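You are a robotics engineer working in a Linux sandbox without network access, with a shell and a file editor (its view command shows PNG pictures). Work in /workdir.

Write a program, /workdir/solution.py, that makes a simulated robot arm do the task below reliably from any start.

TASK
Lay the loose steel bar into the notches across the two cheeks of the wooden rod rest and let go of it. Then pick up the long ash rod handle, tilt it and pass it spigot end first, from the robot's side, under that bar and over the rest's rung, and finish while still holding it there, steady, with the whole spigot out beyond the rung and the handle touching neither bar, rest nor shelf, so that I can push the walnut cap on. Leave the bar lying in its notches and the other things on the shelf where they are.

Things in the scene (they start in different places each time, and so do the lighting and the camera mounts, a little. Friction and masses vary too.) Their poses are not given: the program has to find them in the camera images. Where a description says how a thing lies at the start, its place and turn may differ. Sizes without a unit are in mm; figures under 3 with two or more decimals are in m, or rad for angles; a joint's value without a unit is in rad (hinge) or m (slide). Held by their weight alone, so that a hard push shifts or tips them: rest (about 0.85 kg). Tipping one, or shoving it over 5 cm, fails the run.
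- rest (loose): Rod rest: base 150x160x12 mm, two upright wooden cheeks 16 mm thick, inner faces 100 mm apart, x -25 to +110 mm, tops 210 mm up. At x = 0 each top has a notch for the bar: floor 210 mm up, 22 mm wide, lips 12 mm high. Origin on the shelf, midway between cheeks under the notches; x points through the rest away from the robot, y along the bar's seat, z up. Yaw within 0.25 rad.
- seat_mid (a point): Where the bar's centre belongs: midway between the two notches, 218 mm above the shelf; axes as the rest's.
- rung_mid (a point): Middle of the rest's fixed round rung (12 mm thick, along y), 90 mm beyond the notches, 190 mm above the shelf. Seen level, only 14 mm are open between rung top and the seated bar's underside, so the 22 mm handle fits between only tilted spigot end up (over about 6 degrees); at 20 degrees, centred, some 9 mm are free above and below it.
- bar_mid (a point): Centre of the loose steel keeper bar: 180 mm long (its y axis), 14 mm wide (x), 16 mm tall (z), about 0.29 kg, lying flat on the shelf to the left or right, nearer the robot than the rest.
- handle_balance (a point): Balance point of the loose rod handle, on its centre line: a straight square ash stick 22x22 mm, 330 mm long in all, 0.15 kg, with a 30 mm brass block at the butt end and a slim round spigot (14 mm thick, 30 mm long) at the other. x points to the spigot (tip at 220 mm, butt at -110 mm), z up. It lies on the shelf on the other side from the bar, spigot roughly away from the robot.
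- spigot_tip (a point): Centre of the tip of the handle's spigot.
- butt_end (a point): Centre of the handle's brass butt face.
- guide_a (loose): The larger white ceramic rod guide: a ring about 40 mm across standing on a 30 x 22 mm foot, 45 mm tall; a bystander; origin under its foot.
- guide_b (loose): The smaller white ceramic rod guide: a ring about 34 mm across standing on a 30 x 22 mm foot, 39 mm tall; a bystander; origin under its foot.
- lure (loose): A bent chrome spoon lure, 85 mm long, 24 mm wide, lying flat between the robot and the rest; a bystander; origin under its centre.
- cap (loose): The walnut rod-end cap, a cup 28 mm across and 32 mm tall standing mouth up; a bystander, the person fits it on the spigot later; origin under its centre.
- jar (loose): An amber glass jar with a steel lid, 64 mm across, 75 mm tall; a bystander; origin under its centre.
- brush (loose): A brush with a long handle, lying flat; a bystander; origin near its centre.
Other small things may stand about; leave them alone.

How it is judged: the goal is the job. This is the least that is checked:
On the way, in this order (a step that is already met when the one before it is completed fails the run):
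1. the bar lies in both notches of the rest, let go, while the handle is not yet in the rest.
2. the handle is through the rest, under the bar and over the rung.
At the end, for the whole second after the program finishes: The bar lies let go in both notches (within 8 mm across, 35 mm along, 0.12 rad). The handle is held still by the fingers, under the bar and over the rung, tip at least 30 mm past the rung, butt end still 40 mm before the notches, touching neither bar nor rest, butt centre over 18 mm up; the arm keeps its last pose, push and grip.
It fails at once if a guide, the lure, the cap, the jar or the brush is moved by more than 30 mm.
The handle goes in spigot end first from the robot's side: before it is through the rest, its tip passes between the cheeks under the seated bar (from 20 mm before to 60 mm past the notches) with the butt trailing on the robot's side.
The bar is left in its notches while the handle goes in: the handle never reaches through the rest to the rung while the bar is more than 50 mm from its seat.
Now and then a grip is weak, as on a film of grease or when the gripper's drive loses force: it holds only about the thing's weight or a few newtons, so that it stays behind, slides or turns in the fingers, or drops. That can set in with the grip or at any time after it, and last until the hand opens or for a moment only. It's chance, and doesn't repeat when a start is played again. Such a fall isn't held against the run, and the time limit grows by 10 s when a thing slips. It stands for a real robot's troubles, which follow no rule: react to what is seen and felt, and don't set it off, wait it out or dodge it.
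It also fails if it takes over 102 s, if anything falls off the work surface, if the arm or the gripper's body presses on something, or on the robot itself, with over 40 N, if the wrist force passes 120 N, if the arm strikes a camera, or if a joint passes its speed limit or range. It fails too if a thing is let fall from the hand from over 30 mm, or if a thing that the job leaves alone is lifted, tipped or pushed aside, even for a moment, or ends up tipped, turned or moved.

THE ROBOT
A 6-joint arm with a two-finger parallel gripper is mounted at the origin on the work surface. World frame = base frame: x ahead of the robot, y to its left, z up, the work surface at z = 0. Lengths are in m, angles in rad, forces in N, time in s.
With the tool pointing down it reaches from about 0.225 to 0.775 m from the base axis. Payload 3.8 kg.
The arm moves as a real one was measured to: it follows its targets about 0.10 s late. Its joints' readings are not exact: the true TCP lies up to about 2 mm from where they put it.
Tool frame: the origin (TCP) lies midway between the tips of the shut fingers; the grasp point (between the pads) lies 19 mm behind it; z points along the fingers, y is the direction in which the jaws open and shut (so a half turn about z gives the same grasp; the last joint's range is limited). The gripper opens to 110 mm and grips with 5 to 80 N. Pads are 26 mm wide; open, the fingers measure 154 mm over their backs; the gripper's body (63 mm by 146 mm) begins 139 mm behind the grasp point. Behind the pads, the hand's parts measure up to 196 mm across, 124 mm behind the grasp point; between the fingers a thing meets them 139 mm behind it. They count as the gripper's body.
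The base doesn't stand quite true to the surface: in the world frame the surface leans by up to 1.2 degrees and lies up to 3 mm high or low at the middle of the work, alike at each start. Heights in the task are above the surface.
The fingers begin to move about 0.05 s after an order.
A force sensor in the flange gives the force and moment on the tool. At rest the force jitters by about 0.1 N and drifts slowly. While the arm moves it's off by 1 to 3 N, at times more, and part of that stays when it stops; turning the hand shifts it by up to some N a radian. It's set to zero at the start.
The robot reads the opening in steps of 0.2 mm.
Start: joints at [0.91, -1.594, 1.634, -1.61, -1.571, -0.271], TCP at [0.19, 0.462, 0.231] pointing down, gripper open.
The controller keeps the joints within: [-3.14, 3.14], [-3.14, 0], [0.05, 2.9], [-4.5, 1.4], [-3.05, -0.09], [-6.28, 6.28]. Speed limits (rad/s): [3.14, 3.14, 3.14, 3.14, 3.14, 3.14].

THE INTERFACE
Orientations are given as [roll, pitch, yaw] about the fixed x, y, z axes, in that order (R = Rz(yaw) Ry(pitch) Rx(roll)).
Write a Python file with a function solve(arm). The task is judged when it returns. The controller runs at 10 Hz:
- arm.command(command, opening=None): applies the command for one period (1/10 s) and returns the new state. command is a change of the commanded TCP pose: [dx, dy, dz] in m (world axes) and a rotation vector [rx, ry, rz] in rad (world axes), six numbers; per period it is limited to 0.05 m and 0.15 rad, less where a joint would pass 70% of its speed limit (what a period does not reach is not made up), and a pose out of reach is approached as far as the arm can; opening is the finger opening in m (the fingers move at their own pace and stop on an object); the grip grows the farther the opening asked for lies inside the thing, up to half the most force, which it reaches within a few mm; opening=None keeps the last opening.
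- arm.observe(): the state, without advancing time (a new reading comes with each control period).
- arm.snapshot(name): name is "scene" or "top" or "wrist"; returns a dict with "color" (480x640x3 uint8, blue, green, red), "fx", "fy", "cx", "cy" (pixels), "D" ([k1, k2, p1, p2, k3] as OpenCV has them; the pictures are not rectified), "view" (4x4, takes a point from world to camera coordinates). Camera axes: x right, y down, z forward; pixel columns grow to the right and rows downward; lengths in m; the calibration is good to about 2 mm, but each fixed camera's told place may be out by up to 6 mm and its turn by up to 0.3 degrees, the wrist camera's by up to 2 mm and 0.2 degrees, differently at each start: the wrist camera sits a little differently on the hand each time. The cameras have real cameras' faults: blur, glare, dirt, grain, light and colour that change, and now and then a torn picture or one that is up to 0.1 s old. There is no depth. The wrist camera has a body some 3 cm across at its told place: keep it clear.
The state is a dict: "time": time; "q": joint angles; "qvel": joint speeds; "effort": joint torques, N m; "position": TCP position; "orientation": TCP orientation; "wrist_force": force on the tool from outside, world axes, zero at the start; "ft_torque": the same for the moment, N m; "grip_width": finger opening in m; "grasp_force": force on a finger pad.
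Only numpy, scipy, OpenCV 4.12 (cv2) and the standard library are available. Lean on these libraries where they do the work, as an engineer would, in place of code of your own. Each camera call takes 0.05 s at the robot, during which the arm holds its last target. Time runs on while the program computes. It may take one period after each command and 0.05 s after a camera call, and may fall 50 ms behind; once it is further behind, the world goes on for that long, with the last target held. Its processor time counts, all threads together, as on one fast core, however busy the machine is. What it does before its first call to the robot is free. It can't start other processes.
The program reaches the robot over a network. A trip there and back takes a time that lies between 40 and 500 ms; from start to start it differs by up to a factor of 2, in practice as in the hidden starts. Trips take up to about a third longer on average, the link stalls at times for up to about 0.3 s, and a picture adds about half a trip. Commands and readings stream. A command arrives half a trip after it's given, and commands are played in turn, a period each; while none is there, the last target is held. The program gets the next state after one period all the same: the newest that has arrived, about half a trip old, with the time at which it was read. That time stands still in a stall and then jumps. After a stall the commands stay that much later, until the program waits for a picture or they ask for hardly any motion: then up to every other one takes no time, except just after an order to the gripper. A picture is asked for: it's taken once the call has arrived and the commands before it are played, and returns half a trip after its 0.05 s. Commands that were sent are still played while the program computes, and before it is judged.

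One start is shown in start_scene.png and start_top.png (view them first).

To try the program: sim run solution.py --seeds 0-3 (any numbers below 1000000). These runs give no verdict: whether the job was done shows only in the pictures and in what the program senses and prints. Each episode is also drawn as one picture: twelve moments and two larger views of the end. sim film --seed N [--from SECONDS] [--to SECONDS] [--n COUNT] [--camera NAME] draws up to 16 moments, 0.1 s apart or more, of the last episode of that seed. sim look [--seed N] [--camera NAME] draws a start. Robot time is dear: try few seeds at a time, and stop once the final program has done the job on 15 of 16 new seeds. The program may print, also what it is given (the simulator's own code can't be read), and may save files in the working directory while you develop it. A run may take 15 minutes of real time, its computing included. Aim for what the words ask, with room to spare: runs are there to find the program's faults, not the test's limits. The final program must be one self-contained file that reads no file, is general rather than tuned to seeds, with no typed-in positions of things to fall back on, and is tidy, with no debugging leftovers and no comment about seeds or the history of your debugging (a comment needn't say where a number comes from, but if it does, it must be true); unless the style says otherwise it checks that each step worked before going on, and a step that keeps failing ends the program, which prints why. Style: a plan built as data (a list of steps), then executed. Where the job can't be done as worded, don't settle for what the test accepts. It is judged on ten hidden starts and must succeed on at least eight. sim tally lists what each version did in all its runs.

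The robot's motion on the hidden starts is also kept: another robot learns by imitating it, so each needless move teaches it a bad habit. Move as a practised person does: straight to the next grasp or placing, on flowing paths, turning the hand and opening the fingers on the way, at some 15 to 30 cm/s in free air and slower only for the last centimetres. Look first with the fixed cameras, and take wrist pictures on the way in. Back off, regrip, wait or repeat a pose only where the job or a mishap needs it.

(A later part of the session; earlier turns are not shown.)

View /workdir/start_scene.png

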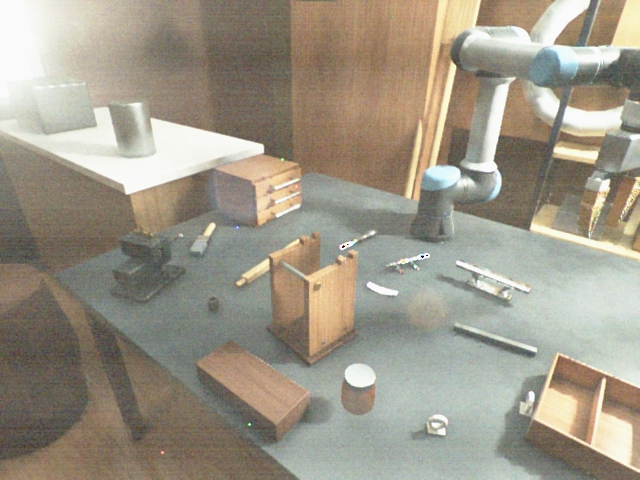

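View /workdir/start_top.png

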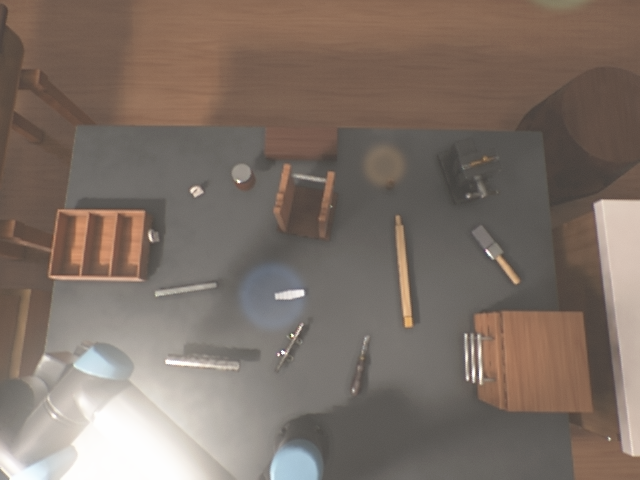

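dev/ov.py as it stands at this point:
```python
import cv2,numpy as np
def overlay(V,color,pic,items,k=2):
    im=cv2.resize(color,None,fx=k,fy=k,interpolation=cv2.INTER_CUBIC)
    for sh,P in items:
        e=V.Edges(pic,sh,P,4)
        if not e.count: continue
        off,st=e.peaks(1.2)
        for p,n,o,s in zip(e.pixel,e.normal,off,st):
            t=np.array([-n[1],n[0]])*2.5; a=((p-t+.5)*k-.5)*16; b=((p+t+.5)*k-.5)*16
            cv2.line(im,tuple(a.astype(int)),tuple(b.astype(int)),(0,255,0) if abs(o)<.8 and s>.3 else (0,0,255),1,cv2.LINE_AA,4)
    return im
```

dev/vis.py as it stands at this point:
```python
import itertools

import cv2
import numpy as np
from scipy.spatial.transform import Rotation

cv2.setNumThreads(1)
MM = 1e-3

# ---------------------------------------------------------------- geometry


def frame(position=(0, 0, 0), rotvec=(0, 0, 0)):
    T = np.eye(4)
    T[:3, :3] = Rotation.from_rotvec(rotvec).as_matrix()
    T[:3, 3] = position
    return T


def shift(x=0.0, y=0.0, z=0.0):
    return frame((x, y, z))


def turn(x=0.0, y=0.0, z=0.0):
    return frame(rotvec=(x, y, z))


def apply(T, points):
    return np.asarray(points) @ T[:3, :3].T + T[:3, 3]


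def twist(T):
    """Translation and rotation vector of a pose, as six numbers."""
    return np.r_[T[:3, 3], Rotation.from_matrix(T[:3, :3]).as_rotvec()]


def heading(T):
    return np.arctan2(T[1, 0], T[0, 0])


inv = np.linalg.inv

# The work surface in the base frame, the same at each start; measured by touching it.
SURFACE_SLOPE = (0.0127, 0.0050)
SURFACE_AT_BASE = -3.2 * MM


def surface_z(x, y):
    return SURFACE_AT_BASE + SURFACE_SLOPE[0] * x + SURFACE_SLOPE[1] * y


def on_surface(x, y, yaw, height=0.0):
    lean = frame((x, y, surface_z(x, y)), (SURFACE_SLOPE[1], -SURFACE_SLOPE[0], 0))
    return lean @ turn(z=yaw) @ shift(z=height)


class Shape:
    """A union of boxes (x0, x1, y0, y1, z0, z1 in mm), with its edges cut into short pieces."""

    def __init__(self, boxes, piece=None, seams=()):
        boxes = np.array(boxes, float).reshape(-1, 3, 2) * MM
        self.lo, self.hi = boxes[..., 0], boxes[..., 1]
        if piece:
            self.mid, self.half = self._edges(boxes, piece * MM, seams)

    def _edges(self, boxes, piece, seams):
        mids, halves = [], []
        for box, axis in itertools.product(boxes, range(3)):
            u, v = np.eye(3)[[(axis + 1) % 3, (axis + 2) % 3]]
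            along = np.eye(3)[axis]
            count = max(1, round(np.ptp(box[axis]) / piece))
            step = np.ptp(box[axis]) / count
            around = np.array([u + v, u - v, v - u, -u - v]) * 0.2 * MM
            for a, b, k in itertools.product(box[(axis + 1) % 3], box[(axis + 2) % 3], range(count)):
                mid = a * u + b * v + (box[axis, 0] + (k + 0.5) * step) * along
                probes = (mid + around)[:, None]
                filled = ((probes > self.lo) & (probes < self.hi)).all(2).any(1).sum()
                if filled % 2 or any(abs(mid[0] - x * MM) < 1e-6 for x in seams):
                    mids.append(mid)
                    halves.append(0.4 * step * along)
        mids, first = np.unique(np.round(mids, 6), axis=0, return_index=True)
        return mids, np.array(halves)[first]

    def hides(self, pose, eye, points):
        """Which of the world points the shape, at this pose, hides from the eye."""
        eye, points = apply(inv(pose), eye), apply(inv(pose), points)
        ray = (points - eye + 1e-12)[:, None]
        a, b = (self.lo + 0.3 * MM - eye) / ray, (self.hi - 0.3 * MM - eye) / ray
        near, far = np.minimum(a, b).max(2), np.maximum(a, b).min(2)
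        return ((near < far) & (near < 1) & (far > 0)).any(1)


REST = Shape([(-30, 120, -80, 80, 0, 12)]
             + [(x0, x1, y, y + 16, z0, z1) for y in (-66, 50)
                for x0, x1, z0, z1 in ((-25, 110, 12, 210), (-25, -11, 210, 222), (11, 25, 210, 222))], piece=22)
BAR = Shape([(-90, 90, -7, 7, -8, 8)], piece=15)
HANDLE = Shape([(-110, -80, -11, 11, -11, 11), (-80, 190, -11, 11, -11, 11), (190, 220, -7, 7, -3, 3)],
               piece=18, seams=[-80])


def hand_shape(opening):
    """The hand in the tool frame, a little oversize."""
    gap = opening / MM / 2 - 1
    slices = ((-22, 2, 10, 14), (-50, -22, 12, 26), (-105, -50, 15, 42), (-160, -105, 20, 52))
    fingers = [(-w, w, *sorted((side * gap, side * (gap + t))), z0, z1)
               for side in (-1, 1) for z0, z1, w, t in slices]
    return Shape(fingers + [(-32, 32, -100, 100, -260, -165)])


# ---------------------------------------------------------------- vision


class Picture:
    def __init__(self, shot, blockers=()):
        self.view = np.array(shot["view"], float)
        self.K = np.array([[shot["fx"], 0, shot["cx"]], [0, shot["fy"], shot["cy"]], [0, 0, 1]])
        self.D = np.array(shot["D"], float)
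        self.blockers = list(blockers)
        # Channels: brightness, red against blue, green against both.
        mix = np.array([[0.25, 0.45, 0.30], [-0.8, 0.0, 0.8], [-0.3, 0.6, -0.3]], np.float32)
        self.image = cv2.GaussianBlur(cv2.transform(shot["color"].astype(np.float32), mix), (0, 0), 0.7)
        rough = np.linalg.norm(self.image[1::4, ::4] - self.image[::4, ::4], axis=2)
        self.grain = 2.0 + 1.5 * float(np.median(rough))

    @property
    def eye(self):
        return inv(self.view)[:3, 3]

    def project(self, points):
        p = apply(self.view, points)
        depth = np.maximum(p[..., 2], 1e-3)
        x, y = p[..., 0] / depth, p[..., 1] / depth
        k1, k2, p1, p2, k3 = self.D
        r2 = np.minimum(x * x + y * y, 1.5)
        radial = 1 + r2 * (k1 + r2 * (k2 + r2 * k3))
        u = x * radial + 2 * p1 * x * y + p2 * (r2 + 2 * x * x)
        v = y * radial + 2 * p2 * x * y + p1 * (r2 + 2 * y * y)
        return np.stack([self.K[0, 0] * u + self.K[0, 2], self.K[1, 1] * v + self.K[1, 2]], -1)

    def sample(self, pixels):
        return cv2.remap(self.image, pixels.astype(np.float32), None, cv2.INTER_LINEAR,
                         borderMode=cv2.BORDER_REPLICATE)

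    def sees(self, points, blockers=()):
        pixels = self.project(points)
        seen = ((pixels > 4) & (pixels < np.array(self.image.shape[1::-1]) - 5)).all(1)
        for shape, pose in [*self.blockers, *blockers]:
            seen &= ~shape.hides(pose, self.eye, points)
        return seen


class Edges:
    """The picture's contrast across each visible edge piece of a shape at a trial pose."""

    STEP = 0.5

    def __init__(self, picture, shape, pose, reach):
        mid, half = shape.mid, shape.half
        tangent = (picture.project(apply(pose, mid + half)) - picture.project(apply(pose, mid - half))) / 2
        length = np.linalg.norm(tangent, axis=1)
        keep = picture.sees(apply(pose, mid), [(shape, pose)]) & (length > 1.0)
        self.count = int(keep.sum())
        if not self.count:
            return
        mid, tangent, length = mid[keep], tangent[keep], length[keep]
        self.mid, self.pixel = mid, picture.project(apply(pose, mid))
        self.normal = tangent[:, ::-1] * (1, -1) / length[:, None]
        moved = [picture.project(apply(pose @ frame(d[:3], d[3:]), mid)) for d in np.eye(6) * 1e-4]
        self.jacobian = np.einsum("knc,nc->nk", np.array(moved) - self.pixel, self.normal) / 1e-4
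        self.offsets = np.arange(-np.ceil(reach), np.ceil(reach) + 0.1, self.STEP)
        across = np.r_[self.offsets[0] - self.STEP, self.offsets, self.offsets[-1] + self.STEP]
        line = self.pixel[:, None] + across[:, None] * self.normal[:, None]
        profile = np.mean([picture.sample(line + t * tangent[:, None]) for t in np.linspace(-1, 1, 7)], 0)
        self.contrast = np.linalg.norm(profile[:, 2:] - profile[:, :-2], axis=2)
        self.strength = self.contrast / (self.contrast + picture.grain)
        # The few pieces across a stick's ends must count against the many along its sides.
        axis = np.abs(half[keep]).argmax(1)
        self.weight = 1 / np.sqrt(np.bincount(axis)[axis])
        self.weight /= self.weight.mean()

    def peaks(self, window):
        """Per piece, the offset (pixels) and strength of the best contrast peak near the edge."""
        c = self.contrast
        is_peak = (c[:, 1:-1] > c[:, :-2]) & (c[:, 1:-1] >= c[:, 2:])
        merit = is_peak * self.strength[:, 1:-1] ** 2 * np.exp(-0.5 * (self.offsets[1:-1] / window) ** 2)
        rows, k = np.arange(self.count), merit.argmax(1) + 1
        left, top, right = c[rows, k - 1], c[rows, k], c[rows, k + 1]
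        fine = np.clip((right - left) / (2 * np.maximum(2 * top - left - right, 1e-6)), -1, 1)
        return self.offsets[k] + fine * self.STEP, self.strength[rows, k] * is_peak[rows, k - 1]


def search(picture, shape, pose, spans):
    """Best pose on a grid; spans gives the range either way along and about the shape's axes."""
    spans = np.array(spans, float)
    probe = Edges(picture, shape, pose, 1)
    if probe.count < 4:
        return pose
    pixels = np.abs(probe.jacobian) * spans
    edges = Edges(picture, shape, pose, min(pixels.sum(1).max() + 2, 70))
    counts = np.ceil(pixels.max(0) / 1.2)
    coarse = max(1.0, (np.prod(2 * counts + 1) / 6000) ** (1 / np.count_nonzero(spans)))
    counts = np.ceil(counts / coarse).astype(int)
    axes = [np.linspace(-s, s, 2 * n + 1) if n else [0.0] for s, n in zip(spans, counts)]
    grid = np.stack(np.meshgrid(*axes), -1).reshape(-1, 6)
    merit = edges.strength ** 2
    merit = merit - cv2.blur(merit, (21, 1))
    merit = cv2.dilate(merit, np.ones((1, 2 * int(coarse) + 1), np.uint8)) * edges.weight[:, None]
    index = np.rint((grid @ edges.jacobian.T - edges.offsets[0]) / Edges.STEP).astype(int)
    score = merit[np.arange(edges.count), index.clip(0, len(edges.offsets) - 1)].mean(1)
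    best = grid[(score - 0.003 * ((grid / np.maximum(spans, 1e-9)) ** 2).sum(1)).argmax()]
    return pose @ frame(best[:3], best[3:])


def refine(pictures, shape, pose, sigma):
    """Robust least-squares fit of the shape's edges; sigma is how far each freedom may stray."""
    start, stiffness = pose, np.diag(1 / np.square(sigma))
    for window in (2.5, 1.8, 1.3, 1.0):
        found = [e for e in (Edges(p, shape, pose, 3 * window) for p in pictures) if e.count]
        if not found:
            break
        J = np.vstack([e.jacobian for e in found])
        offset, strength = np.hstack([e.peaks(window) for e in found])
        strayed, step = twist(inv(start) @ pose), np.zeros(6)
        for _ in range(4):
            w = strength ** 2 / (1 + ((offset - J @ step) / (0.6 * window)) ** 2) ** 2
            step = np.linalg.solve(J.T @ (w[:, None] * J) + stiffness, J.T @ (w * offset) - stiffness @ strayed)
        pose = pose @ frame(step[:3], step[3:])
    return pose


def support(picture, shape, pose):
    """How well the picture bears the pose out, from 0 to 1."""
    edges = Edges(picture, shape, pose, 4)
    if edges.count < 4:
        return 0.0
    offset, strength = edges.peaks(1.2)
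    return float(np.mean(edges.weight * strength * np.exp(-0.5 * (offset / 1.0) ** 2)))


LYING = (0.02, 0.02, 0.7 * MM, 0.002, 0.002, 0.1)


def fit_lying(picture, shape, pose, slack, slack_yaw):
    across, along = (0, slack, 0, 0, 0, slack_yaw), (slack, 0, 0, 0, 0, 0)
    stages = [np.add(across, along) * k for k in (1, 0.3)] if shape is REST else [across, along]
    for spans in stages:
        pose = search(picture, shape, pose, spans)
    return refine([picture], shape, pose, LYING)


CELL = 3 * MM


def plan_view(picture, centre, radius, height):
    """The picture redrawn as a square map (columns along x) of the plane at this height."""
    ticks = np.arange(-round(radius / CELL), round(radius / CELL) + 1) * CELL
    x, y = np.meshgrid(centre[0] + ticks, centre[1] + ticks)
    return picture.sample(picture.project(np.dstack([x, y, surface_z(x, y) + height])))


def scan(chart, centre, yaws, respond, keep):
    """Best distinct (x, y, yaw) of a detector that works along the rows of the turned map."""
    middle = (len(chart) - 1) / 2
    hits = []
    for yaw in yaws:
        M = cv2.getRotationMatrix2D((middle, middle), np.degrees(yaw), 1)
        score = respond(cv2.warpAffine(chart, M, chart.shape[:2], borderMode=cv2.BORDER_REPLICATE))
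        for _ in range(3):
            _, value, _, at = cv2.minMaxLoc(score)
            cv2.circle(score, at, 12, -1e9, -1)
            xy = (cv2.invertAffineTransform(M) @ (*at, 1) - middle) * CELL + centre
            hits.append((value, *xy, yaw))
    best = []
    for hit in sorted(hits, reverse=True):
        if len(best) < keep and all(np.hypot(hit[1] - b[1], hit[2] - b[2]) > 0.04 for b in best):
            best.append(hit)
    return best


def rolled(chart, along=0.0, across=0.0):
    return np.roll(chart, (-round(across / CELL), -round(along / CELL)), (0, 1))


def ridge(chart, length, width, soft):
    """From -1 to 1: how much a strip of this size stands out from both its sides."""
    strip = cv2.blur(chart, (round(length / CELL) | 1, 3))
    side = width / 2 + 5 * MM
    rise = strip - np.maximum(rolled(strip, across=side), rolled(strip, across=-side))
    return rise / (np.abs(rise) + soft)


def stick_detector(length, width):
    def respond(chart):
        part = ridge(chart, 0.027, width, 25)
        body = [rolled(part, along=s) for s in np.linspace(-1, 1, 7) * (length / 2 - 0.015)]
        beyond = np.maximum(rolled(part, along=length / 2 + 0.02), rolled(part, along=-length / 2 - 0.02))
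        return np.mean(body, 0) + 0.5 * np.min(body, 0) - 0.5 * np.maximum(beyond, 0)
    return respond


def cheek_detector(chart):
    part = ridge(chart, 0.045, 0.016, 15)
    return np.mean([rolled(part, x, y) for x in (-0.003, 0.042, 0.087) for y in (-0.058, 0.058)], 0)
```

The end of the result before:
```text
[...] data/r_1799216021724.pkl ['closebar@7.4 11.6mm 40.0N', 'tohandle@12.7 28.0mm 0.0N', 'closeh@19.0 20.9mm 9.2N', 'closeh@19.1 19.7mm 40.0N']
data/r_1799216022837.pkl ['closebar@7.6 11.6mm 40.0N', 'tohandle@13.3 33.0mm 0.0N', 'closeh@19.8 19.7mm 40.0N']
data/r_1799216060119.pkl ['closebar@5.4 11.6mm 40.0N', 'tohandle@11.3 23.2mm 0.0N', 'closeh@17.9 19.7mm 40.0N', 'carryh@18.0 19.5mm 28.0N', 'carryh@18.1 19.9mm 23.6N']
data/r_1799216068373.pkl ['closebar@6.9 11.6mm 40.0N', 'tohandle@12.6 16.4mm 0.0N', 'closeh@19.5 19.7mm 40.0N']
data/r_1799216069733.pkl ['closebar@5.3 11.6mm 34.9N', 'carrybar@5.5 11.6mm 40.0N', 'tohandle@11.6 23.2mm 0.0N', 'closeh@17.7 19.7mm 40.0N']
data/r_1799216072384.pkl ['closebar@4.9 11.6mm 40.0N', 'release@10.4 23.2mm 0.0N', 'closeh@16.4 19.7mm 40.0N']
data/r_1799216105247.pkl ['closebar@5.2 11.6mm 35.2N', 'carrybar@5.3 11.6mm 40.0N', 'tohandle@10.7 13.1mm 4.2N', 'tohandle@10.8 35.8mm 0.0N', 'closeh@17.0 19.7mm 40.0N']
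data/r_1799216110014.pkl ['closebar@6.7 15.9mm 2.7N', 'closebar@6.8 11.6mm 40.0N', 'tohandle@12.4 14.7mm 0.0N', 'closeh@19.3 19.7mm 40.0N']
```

```bash
cd /workdir; python3 -c "
import pickle,cv2,glob,numpy as np
fs=sorted(glob.glob('data/r_*'))[1:]
ims=[]
for f in fs:
  p=pickle.load(open(f,'rb'))[1]; a=p[-2][2]['color'][:410,190:490].copy(); b=cv2.resize(p[-1][2]['color'][190:395,270:420],None,fx=2,fy=2); cv2.putText(a,f[-10:-4],(5,400),0,.6,(0,255,0),2); ims.append(np.hstack([a,b]))
cv2.imwrite('m1.png',np.vstack([np.hstack(ims[i:i+3]) for i in range(0,12,3)]))
np.set_printoptions(precision=3,suppress=True,linewidth=200)
log,p,i=pickle.load(open('data/r_1799216060119.pkl','rb'))
for k,(t,T,s) in enumerate(log):
  if t in('closeh','carryh'): print(t,'%.2f'%s['time'],s['position'],s['wrist_force'],s['ft_torque'],'%.4f %.1f'%(s['grip_width'],s['grasp_force']))
for f in fs:
  log,p,i=pickle.load(open(f,'rb'))
  F=lambda tag:np.array([s['wrist_force'][2] for t,T,s in log if t==tag])
  print(F('down')[-1].round(1),F('closebar')[-1].round(1),F('seat')[:2].mean().round(1),F('release')[:2].round(1),F('tohandle')[2:4].round(1),F('closeh')[[0,-1]].round(1))
"
```

View /workdir/m1.png

```text
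closeh 17.42 [ 0.452 -0.291  0.008] [-2.852  6.889  0.151] [-0.027  0.012  0.06 ] 0.0500 0.0
closeh 17.53 [ 0.452 -0.291  0.006] [-3.664  7.192 -0.125] [-0.021  0.028  0.104] 0.0500 0.0
closeh 17.60 [ 0.452 -0.291  0.005] [-3.693  6.9   -0.128] [-0.015  0.021  0.084] 0.0500 0.0
closeh 17.60 [ 0.452 -0.291  0.005] [-3.693  6.9   -0.128] [-0.015  0.021  0.084] 0.0500 0.0
closeh 17.77 [ 0.452 -0.291  0.005] [-3.647  7.163  0.046] [-0.028  0.008  0.081] 0.0240 0.0
closeh 17.92 [ 0.452 -0.291  0.005] [-3.352  6.541 -0.367] [0.007 0.013 0.084] 0.0197 40.0
carryh 18.01 [ 0.452 -0.291  0.005] [-3.36   7.155  0.005] [-0.024  0.014  0.107] 0.0195 28.0
carryh 18.08 [ 0.452 -0.291  0.005] [-3.247  6.835 -0.237] [-0.017 -0.013  0.098] 0.0199 23.6
carryh 18.15 [ 0.452 -0.291  0.005] [-3.507  7.266 -0.058] [-0.026 -0.004  0.093] 0.0199 23.5
carryh 18.31 [ 0.452 -0.291  0.005] [-3.45   6.714 -0.303] [-0.043 -0.038  0.099] 0.0199 23.4
carryh 18.41 [ 0.452 -0.291  0.005] [-3.52   7.093 -2.13 ] [-0.01   0.037  0.106] 0.0199 23.4
carryh 18.45 [ 0.452 -0.291  0.005] [-3.323  6.901 -1.656] [-0.014  0.005  0.09 ] 0.0199 23.4
carryh 18.62 [ 0.452 -0.291  0.011] [-2.865  6.77  -2.32 ] [-0.026  0.035  0.092] 0.0199 23.4
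carryh 18.73 [ 0.452 -0.291  0.02 ] [-3.223  6.211 -2.853] [-0.02   0.027  0.094] 0.0199 23.4
carryh 18.81 [ 0.452 -0.291  0.029] [-2.082  6.067 -2.037] [-0.051 -0.05   0.086] 0.0199 23.4
carryh 18.91 [ 0.45  -0.29   0.042] [-2.273  6.249 -2.992] [-0.113 -0.132  0.06 ] 0.0199 23.4
carryh 18.96 [ 0.448 -0.289  0.049] [-2.593  7.296 -1.585] [-0.111 -0.075  0.086] 0.0199 23.4
carryh 19.05 [ 0.442 -0.284  0.061] [-3.054  6.66  -1.208] [-0.132 -0.096  0.114] 0.0199 23.4
carryh 19.23 [ 0.42  -0.269  0.083] [-2.098  7.132 -1.999] [-0.132  0.065  0.081] 0.0199 23.4
carryh 19.28 [ 0.41  -0.262  0.09 ] [-3.109  7.249 -2.16 ] [-0.117  0.19   0.082] 0.0199 23.4
carryh 19.38 [ 0.393 -0.249  0.101] [-1.897  7.462 -1.227] [-0.109  0.38   0.08 ] 0.0199 23.4
carryh 19.48 [ 0.379 -0.235  0.109] [-4.052  7.82  -1.26 ] [-0.11   0.483  0.067] 0.0199 23.4
carryh 19.62 [ 0.365 -0.212  0.117] [-6.351  8.639 -1.914] [-0.155  0.721  0.064] 0.0199 23.4
carryh 19.65 [ 0.364 -0.206  0.118] [-5.245  7.334 -1.053] [-0.145  0.641  0.078] 0.0199 23.4
carryh 19.83 [ 0.361 -0.169  0.118] [-4.714  7.815 -2.181] [-0.087  0.646  0.093] 0.0199 23.4
carryh 19.91 [ 0.363 -0.153  0.117] [-3.754  7.737 -2.196] [-0.015  0.624  0.103] 0.0199 23.4
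carryh 20.03 [ 0.365 -0.13   0.115] [-4.148  9.205 -2.482] [0.064 0.654 0.114] 0.0199 23.4
-0.3 0.3 -3.5 [-3.5 -3.6] [-0.1 -0.5] [-0.9  0.4]
-0.1 -0.6 -2.7 [-2.2 -1.8] [0.5 0.2] [0.3 0.7]
-0.1 -0.1 -3.1 [-2.5 -2.7] [0.3 0.3] [0.5 0. ]
-0.1 -0.1 -3.0 [-3.  -2.7] [0.7 0.3] [0.4 0.5]
-0.1 0.1 -2.9 [-3.  -3.1] [0.2 0.5] [-0.1  0.4]
-0.0 -0.0 -2.7 [-2.6 -2.5] [ 0.1 -0.2] [0.4 1.1]
-0.6 -0.4 -3.3 [-3.4 -3.1] [-0.1 -0.2] [ 0.2 -0.4]
-0.7 -0.1 -2.7 [-2.8 -2.2] [0.3 0.1] [-0.5 -0.1]
-0.4 0.0 -2.3 [-2.1 -2.1] [0.2 0.4] [-0.5  0.2]
0.4 -0.1 -2.9 [-2.2 -2.4] [0.7 0.2] [0.3 0.9]
-0.3 -0.0 -2.3 [-2.  -2.5] [0.2 0.3] [0.1 0.6]
0.2 -0.7 -2.6 [-3.  -2.6] [0.1 0.4] [0.  0.7]
```

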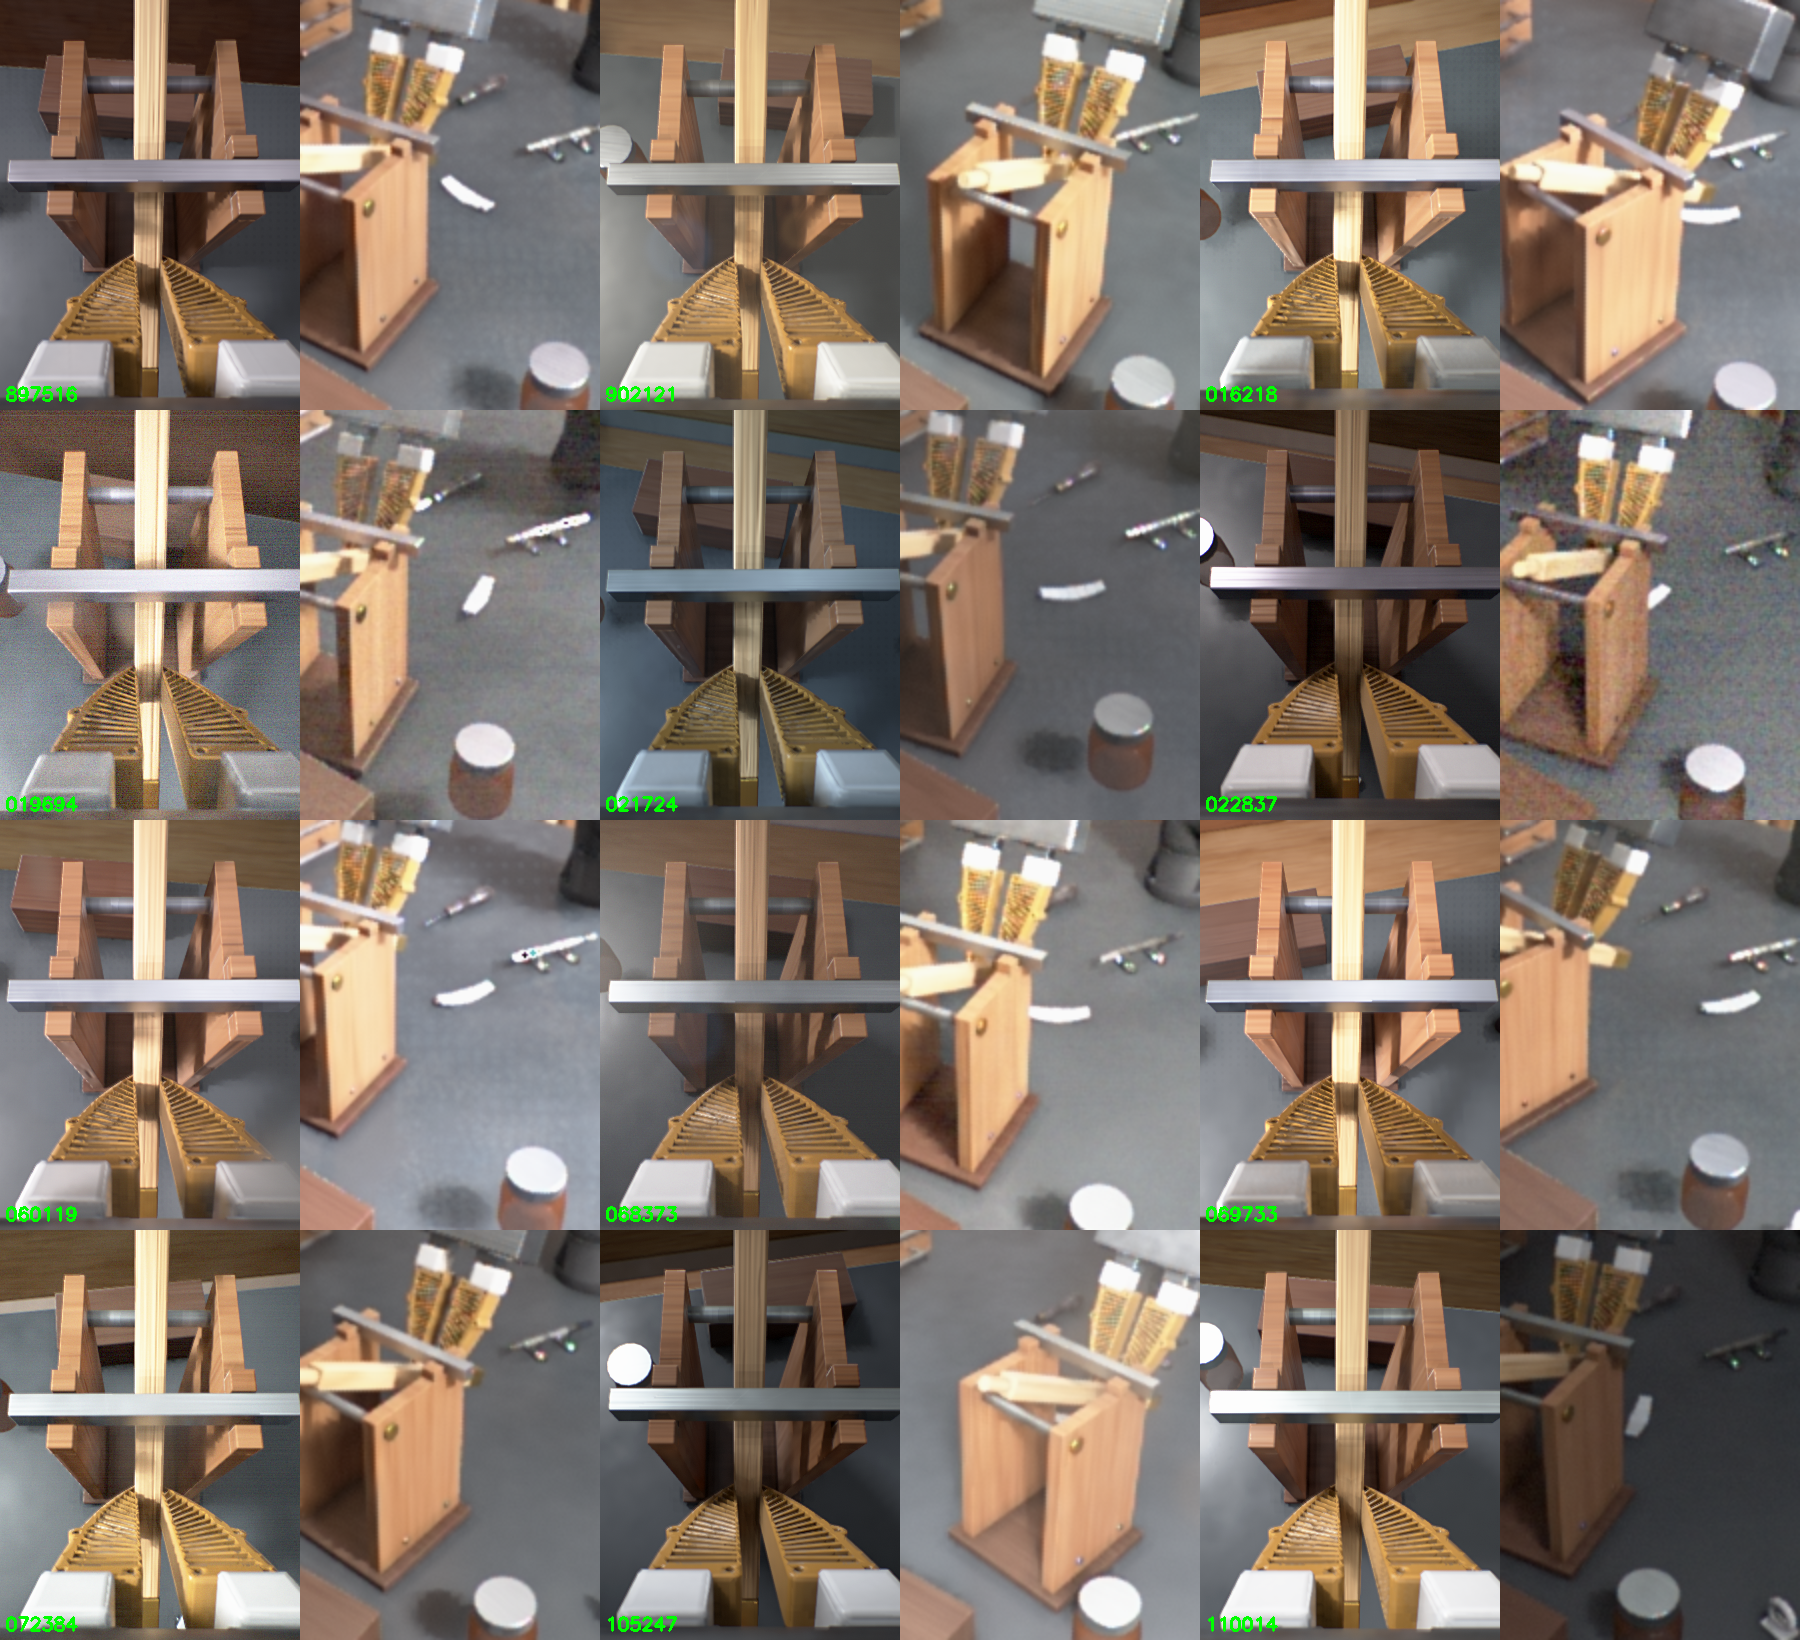

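```bash
cd /workdir; python3 - <<'E'
s=open('dev/vis.py').read()
a=s.index('def search('); b=s.index('def refine(')
s=s[:a]+'''def search(pictures, shape, pose, spans):
    """Best pose on a grid; spans gives the range either way along and about the shape's axes."""
    spans = np.array(spans, float)
    probes = [(p, e) for p in pictures if (e := Edges(p, shape, pose, 1)).count]
    if not probes:
        return pose
    counts = np.max([np.abs(e.jacobian).max(0) for _, e in probes], 0) * spans / 1.2
    coarse = max(1.0, (np.prod(2 * counts + 1) / 4000) ** (1 / np.count_nonzero(spans)))
    axes = [np.linspace(-s, s, 2 * int(np.ceil(n / coarse)) + 1) if n else [0.0] for s, n in zip(spans, counts)]
    grid = np.stack(np.meshgrid(*axes), -1).reshape(-1, 6)
    score = -0.003 * ((grid / np.maximum(spans, 1e-9)) ** 2).sum(1)
    for picture, probe in probes:
        edges = Edges(picture, shape, pose, min((np.abs(probe.jacobian) @ spans).max() + 2, 70))
        merit = edges.strength ** 2
        merit = merit - cv2.blur(merit, (21, 1))
        merit = cv2.dilate(merit, np.ones((1, 2 * int(coarse) + 1), np.uint8)) * edges.weight[:, None]
        index = np.rint((grid @ edges.jacobian.T - edges.offsets[0]) / Edges.STEP).astype(int)
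        score += merit[np.arange(edges.count), index.clip(0, len(edges.offsets) - 1)].mean(1)
    best = grid[score.argmax()]
    return pose @ frame(best[:3], best[3:])


'''+s[b:]
s=s.replace('pose = search(picture, shape, pose, spans)','pose = search([picture], shape, pose, spans)')
s=s.replace('''CELL = 3''','''def fit_held(pictures, shape, expected):
    """Pose of a stick between the jaws, which can only have slid in their plane and turned in it."""
    sigma = (0.02, 2 * MM, 2 * MM, 0.01, 0.1, 0.005)
    centred = search(pictures[:1], shape, expected, (0, 3 * MM, 0, 0, 0, 0))
    fits = []
    for pitch in (0.0, -0.2, 0.2, -0.4, 0.4, -0.6, 0.6):
        pose = centred @ turn(y=pitch)
        for spans in ((0, 0, 6 * MM, 0, 0.11, 0), (0.05, 0, 0, 0, 0, 0)):
            pose = search(pictures, shape, pose, spans)
        pose = refine(pictures, shape, pose, sigma)
        fits.append((np.mean([support(p, shape, pose) for p in pictures]), pose))
        if fits[0][0] > 10.6:
            break
    return fits


CELL = 3''')
open('dev/vis.py','w').write(s)
E
cat > dev/t3.py <<'E'
import sys,pickle,glob,time; sys.path.insert(0,'dev')
from vis import *; import vis; from ov import overlay
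np.set_printoptions(precision=3,suppress=True,linewidth=200)
gb=shift(z=-.004)@turn(y=np.pi); gh=shift(z=-.007)@turn(y=np.pi)
U=np.array([1e3]*3+[57.3]*3)
np.set_printoptions(precision=1)
for f in sorted(glob.glob('data/r_*'))[:13]:
    log,pics,info=pickle.load(open(f,'rb')); rest=info['rest']
    P={(t,n):(d,T,s) for t,n,d,T,s in pics}
    sc=Picture(P['','scene'][0]); Q=refine([sc],REST,fit_lying(sc,REST,rest,.015,.02),(.01,.01,.01,.005,.005,.01))
    fix=Q@inv(rest); print(f,'reg',twist(inv(rest)@Q)*U,'%.2f'%support(sc,REST,Q))
    seat=rest@shift(z=.218)@turn(z=np.pi/2)
    def pic(t,n,bl):
        d,T,s=P[t,n]; p=Picture(d,[(hand_shape(s['grip_width']),T)]+bl)
        if n=='scene': p.view=p.view@fix
        return p
    for t,sh,g,bl in(('carrybar',BAR,gb,[(REST,rest)]),('carryh',HANDLE,gh,[(REST,rest),(BAR,seat)]),('thread',HANDLE,gh,[(REST,rest),(BAR,seat)])):
        ps=[pic(t,'wrist',bl),pic(t,'scene',bl)]; E=P[t,'wrist'][1]@inv(g)
        o=[]
        for pp,G in((ps,E),(ps[:1],E),(ps,E@turn(y=.3)@shift(.03,0,.003))):
            t0=time.time();F=fit_held(pp,sh,G); sc_,B=max(F,key=lambda a:a[0]); 
            o.append('%s %s 2nd %.2f'%((twist(inv(E)@B)*U)[[0,1,2,4]],' '.join('%.2f'%support(p,sh,B) for p in pp),max([a for a,b in F if np.abs(twist(inv(B)@b)[4])>.05]+[0])))
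        print('  ',t.ljust(9),' | '.join(o),'%.2fs'%(time.time()-t0))
    o=[]
    for t,n in(('tohandle','scene'),('thread','wrist')):
        p=pic(t,n,[(REST,rest)]); B=refine([p],BAR,search([p],BAR,search([p],BAR,seat,(0,.004,0,0,0,.03)),(.03,0,0,0,0,0)),(.02,.003,.001,.002,.005,.03))
        o.append('%s %.2f (lips %.2f)'%((twist(inv(seat)@B)*U)[[0,1,2,5]],support(p,BAR,B),support(p,BAR,B@shift(z=.012))))
    print('   seated',*o)
E
OPENBLAS_NUM_THREADS=1 python3 dev/t3.py
```

```text
data/r_1799215895571.pkl reg [ 3.  -0.8 -4.4  0.  -0.   0.1] 0.69
   carrybar  [-27.2   0.1  -2.3   1.2] 0.75 0.64 2nd 0.66 | [-26.6   0.    2.2   5. ] 0.78 2nd 0.74 | [ 5.2 -0.9 35.2 57.3] 0.65 0.31 2nd 0.40 0.23s
   carryh    [ 2.8 -0.6 -1.1  0.4] 0.81 0.74 2nd 0.54 | [-7.5 -1.  -6.6 -0.9] 0.81 2nd 0.57 | [-0.8 -0.7 -2.1  0.2] 0.80 0.76 2nd 0.74 0.22s
   thread    [-1.   0.  -3.5 -0.9] 0.77 0.59 2nd 0.48 | [-27.5   0.1  -2.5   0.7] 0.65 2nd 0.60 | [-1.   0.  -3.4 -0.9] 0.77 0.59 2nd 0.44 0.26s
   seated [-25.7  -0.7  -0.2  -0.2] 0.68 (lips 0.45) [-25.9  -0.5  -0.4   0.1] 0.76 (lips 0.15)
data/r_1799215897516.pkl reg [-1.5 -0.6 -2.  -0.   0.1 -0.4] 0.71
   carrybar  [ 0.2 -0.7 -0.3  0.3] 0.76 0.70 2nd 0.62 | [ 0.4 -0.8 -0.3 -1.3] 0.77 2nd 0.74 | [ 0.3 -1.1 -0.4  0.1] 0.76 0.71 2nd 0.52 0.20s
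   carryh    [ 1.8 -1.6 -1.2 -0. ] 0.87 0.65 2nd 0.56 | [ 1.8 -1.6 -1.2 -0.1] 0.87 2nd 0.85 | [ 1.9 -1.6 -1.   0.1] 0.87 0.65 2nd 0.55 0.25s
   thread    [ 1.3 -0.9 -1.9 -0.2] 0.87 0.59 2nd 0.57 | [-33.3  -0.9  -0.6  -1.3] 0.75 2nd 0.70 | [ 0.9 -1.  -2.2 -0.3] 0.87 0.60 2nd 0.51 0.24s
   seated [-0.6 -0.7 -0.1  0.1] 0.70 (lips 0.39) [-2.3  0.4 -0.   0.2] 0.72 (lips 0.12)
data/r_1799215902121.pkl reg [-5.5  3.2 -1.3  0.1  0.1 -0.3] 0.71
   carrybar  [-0.4 -1.  -1.3  0.3] 0.71 0.66 2nd 0.58 | [ 0.1 -1.7 -6.2 -2.6] 0.79 2nd 0.70 | [-0.4 -1.3 -1.1  0.3] 0.71 0.66 2nd 0.56 0.23s
   carryh    [ 1.2 -0.2  0.5  0. ] 0.85 0.60 2nd 0.58 | [ 2.5 -0.3 -1.3  3.1] 0.86 2nd 0.80 | [ 0.1 -0.3 -0.4 -0.3] 0.85 0.56 2nd 0.57 0.26s
   thread    [ 1.  -1.4 -0.6  0.7] 0.80 0.59 2nd 0.58 | [ 3.5 -1.5 -1.3  4.3] 0.80 2nd 0.72 | [ 0.7 -1.5 -1.   0.6] 0.80 0.60 2nd 0.53 0.26s
   seated [ 0.2 -0.3 -0.1 -0. ] 0.78 (lips 0.40) [-1.8  2.3 -0.2 -0.1] 0.63 (lips 0.18)
data/r_1799216016218.pkl reg [-4.8 -2.4  4.2  0.   0.1 -0.4] 0.66
   carrybar  [ 0.2 -1.1  0.3 -0.2] 0.66 0.65 2nd 0.58 | [ 0.7 -1.2 -6.1 -2.9] 0.76 2nd 0.71 | [ 0.2 -1.1  0.1 -0.4] 0.65 0.64 2nd 0.50 0.23s
   carryh    [ 0.6 -1.2  0.2  0.2] 0.82 0.63 2nd 0.62 | [ 3.9 -1.1 -0.5  4.7] 0.82 2nd 0.82 | [-16.7  -1.2   0.3   0.2] 0.75 0.44 2nd 0.50 0.26s
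   thread    [-5.3 -0.6 -0.8  0.2] 0.77 0.60 2nd 0.59 | [-16.8  -0.3   1.7  -1. ] 0.80 2nd 0.73 | [24.9 -0.6 -0.9  0.1] 0.76 0.51 2nd 0.45 0.23s
   seated [ 0.3  1.1 -0.1 -0.2] 0.73 (lips 0.44) [-1.8  0.1 -0.2  0.3] 0.62 (lips 0.14)
data/r_1799216019694.pkl reg [-2.5 -4.2 -0.4 -0.   0.1 -0.2] 0.60
   carrybar  [-0.9 -1.1 -1.2  0.1] 0.66 0.64 2nd 0.53 | [-0.6 -0.9 -0.1 -2.2] 0.65 2nd 0.63 | [-0.9 -1.2 -1.2  0.4] 0.66 0.63 2nd 0.55 0.20s
   carryh    [-0.1 -0.6 -1.3  0. ] 0.74 0.53 2nd 0.48 | [-1.4 -0.7 -3.4  0.3] 0.74 2nd 0.71 | [ 0.3 -0.5 -1.   0.2] 0.74 0.53 2nd 0.48 0.25s
   thread    [-0.8 -1.6 -2.1  0.1] 0.74 0.56 2nd 0.55 | [-12.8  -1.5  -7.2  -3.5] 0.73 2nd 0.61 | [29.3 -1.6 -2.1  0.1] 0.67 0.51 2nd 0.47 0.29s
   seated [ 0.5 -1.  -0.1 -0.1] 0.61 (lips 0.37) [-2.6  0.8 -0.   0.2] 0.61 (lips 0.16)
data/r_1799216021724.pkl reg [-5.4  1.6 -1.3 -0.   0.1 -0.5] 0.64
   carrybar  [-0.4 -0.5 -0.1 -0.1] 0.76 0.68 2nd 0.61 | [ 0.  -0.7 -6.2 -2.2] 0.83 2nd 0.82 | [-0.4 -0.5 -0.8 -0. ] 0.79 0.67 2nd 0.60 0.20s
   carryh    [9.3 2.6 3.8 0.8] 0.85 0.65 2nd 0.63 | [ 1.2  2.4 -5.9 -3.4] 0.84 2nd 0.76 | [ 6.2  2.5  1.1 -0.3] 0.88 0.60 2nd 0.64 0.22s
   thread    [ 1.7 -0.5 -1.7 -0.4] 0.88 0.60 2nd 0.60 | [-27.4  -0.5  -2.   -0.6] 0.75 2nd 0.71 | [ 1.7 -0.5 -1.6 -0.4] 0.88 0.59 2nd 0.50 0.29s
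   seated [-0.1 -0.2 -0.   0.1] 0.69 (lips 0.29) [-1.3  0.1 -0.2  0.2] 0.74 (lips 0.10)
data/r_1799216022837.pkl reg [-2.1 -6.2  0.8 -0.1  0.   0.1] 0.55
   carrybar  [-0.  -1.1 -0.3 -0. ] 0.74 0.53 2nd 0.54 | [ 0.5 -1.4 -6.1 -3. ] 0.78 2nd 0.71 | [-0.1 -1.3 -1.1  0.6] 0.74 0.50 2nd 0.49 0.23s
   carryh    [ 1.7 -0.7 -3.4 -0.2] 0.81 0.55 2nd 0.58 | [-20.1  -0.6  -2.6  -0.1] 0.73 2nd 0.72 | [ 7.9 -0.7 -3.9 -0.3] 0.74 0.57 2nd 0.48 0.24s
   thread    [-16.8  -1.4  -0.8   0.9] 0.71 0.45 2nd 0.56 | [-15.6  -1.5  -4.7   5.9] 0.72 2nd 0.71 | [11.6 -1.5 -2.2  0.3] 0.71 0.47 2nd 0.44 0.29s
   seated [ 1.3 -0.8 -0.2  0. ] 0.49 (lips 0.29) [-3.2 -1.2 -0.3 -0. ] 0.72 (lips 0.16)
data/r_1799216060119.pkl reg [ 4.1 -0.9  0.7 -0.   0.  -0.6] 0.68
   carrybar  [-0.  -0.1 -2.1 -0.4] 0.73 0.75 2nd 0.64 | [-0.1 -0.4 -0.3  0.7] 0.76 2nd 0.74 | [-0.  -0.6 -2.  -0.5] 0.77 0.74 2nd 0.51 0.25s
   carryh    [ 0.9 -1.1 -1.5 -0.7] 0.88 0.62 2nd 0.68 | [-34.2  -0.9   0.2  -0.8] 0.75 2nd 0.75 | [ 0.5 -1.1 -2.  -0.8] 0.88 0.61 2nd 0.60 0.29s
   thread    [ 1.2 -0.4 -1.4 -0.7] 0.86 0.59 2nd 0.63 | [-34.   -0.4  -2.3  -1.4] 0.75 2nd 0.72 | [ 0.4 -0.5 -2.1 -1. ] 0.83 0.58 2nd 0.57 0.27s
   seated [-0.4  0.2  0.  -0.2] 0.61 (lips 0.47) [-1.7  0.1 -0.3  0.1] 0.77 (lips 0.18)
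data/r_1799216068373.pkl reg [-6.9  0.8 -2.1  0.   0.1 -0.5] 0.71
   carrybar  [-0.4 -1.6 -0.5  0.1] 0.70 0.67 2nd 0.58 | [-0.2 -1.6 -0.2 -3.4] 0.71 2nd 0.69 | [-0.4 -1.7 -0.7  0.1] 0.70 0.67 2nd 0.42 0.28s
   carryh    [-4.1 -0.7  0.5  0.8] 0.82 0.52 2nd 0.66 | [-28.2  -0.6  -0.2  -0.2] 0.75 2nd 0.69 | [-1.2 -0.8 -1.5 -0.2] 0.85 0.56 2nd 0.52 0.27s
   thread    [ 0.6 -1.8 -0.7  1.1] 0.78 0.48 2nd 0.53 | [-32.6  -1.6   1.6  -0.7] 0.70 2nd 0.68 | [-5.3 -2.2 -5.3 -1.1] 0.77 0.50 2nd 0.46 0.28s
   seated [ 0.3 -0.7 -0.1  0.3] 0.69 (lips 0.34) [-2.7  0.9 -0.  -0.2] 0.76 (lips 0.13)
data/r_1799216069733.pkl reg [-1.7  2.9 -1.9 -0.   0.  -0.5] 0.60
   carrybar  [-0.5  0.2  0.6  0.3] 0.71 0.61 2nd 0.61 | [-0.3  0.  -3.2  6.2] 0.80 2nd 0.79 | [-0.4  0.2 -0.2 -0.5] 0.71 0.62 2nd 0.52 0.46s
   carryh    [5.1 0.1 0.7 0. ] 0.88 0.71 2nd 0.63 | [-31.1  -0.2  -3.8  -1.1] 0.77 2nd 0.70 | [5.  0.1 0.7 0. ] 0.88 0.71 2nd 0.53 0.38s
   thread    [1.2 0.8 0.5 0.1] 0.78 0.63 2nd 0.57 | [-31.9   0.3  -5.   -1. ] 0.70 2nd 0.67 | [ 2.4  0.8  0.1 -0. ] 0.77 0.65 2nd 0.47 0.38s
   seated [0.3 0.5 0.1 0.1] 0.74 (lips 0.45) [-1.2  0.5 -0.2  0.2] 0.63 (lips 0.14)
data/r_1799216072384.pkl reg [-4.1 -5.1 -2.  -0.   0.1 -0.3] 0.68
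   carrybar  [-0.1 -1.4 -0.1 -0.3] 0.75 0.72 2nd 0.58 | [ 0.  -1.4 -0.3 -0.4] 0.76 2nd 0.75 | [-0.  -1.5 -0.2 -0.2] 0.76 0.73 2nd 0.55 0.20s
   carryh    [ 2.6 -2.5 -0.7  0. ] 0.78 0.69 2nd 0.50 | [ 2.9 -2.4 -2.6  2.2] 0.82 2nd 0.68 | [ 2.1 -2.6 -1.1 -0.2] 0.78 0.66 2nd 0.54 0.28s
   thread    [ 1.6 -1.7 -2.1  0.3] 0.81 0.63 2nd 0.55 | [ 2.1 -1.7 -4.1  2.6] 0.81 2nd 0.76 | [ 1.3 -1.7 -2.3  0.1] 0.81 0.63 2nd 0.48 0.28s
   seated [-0.3 -0.4 -0.1  0.2] 0.79 (lips 0.47) [-2.7  2.7 -0.2  0.1] 0.62 (lips 0.13)
data/r_1799216105247.pkl reg [-1.7 -2.  -4.5 -0.2  0.  -0.1] 0.64
   carrybar  [-0.1 -0.7 -0.6  0. ] 0.85 0.61 2nd 0.60 | [ 0.1 -0.7 -0.3 -3. ] 0.84 2nd 0.84 | [-0.1 -0.8 -0.5  0.1] 0.84 0.61 2nd 0.47 0.24s
   carryh    [-1.6 -3.5 -2.1  1.4] 0.76 0.62 2nd 0.55 | [-26.4  -3.4   0.8  -0.2] 0.70 2nd 0.70 | [-1.5 -3.7 -4.5  0.4] 0.78 0.64 2nd 0.51 0.27s
   thread    [-4.7 -0.7  0.   0.5] 0.65 0.53 2nd 0.57 | [-18.4  -0.8   0.5   4.9] 0.69 2nd 0.66 | [-0.4 -0.9 -2.5 -0.7] 0.78 0.49 2nd 0.46 0.27s
   seated [ 0.6 -1.3  0.1 -0.1] 0.62 (lips 0.34) [-3.  -0.4  0.  -0.1] 0.84 (lips 0.16)
data/r_1799216110014.pkl reg [-8.7 -0.2 -1.2 -0.1  0.  -0.5] 0.62
   carrybar  [-1.1 -1.8 -1.   0.1] 0.80 0.48 2nd 0.53 | [-0.9 -1.7 -0.3 -2.8] 0.81 2nd 0.77 | [-1.  -1.8 -1.4 -0.5] 0.81 0.47 2nd 0.50 0.21s
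   carryh    [-0.6 -1.3 -1.   0.5] 0.88 0.63 2nd 0.47 | [-26.4  -1.1  -0.2  -0.4] 0.75 2nd 0.69 | [-1.1 -1.4 -1.6  0.3] 0.88 0.62 2nd 0.54 0.24s
   thread    [-5.7 -2.2 -1.4  0.3] 0.86 0.51 2nd 0.54 | [-31.1  -1.9   1.7  -0.8] 0.72 2nd 0.69 | [-0.9 -2.3 -1.6  0.4] 0.84 0.53 2nd 0.50 0.28s
   seated [ 0.3 -0.6 -0.1  0.1] 0.60 (lips 0.31) [-4.1  1.3 -0.1 -0.1] 0.78 (lips 0.21)
```

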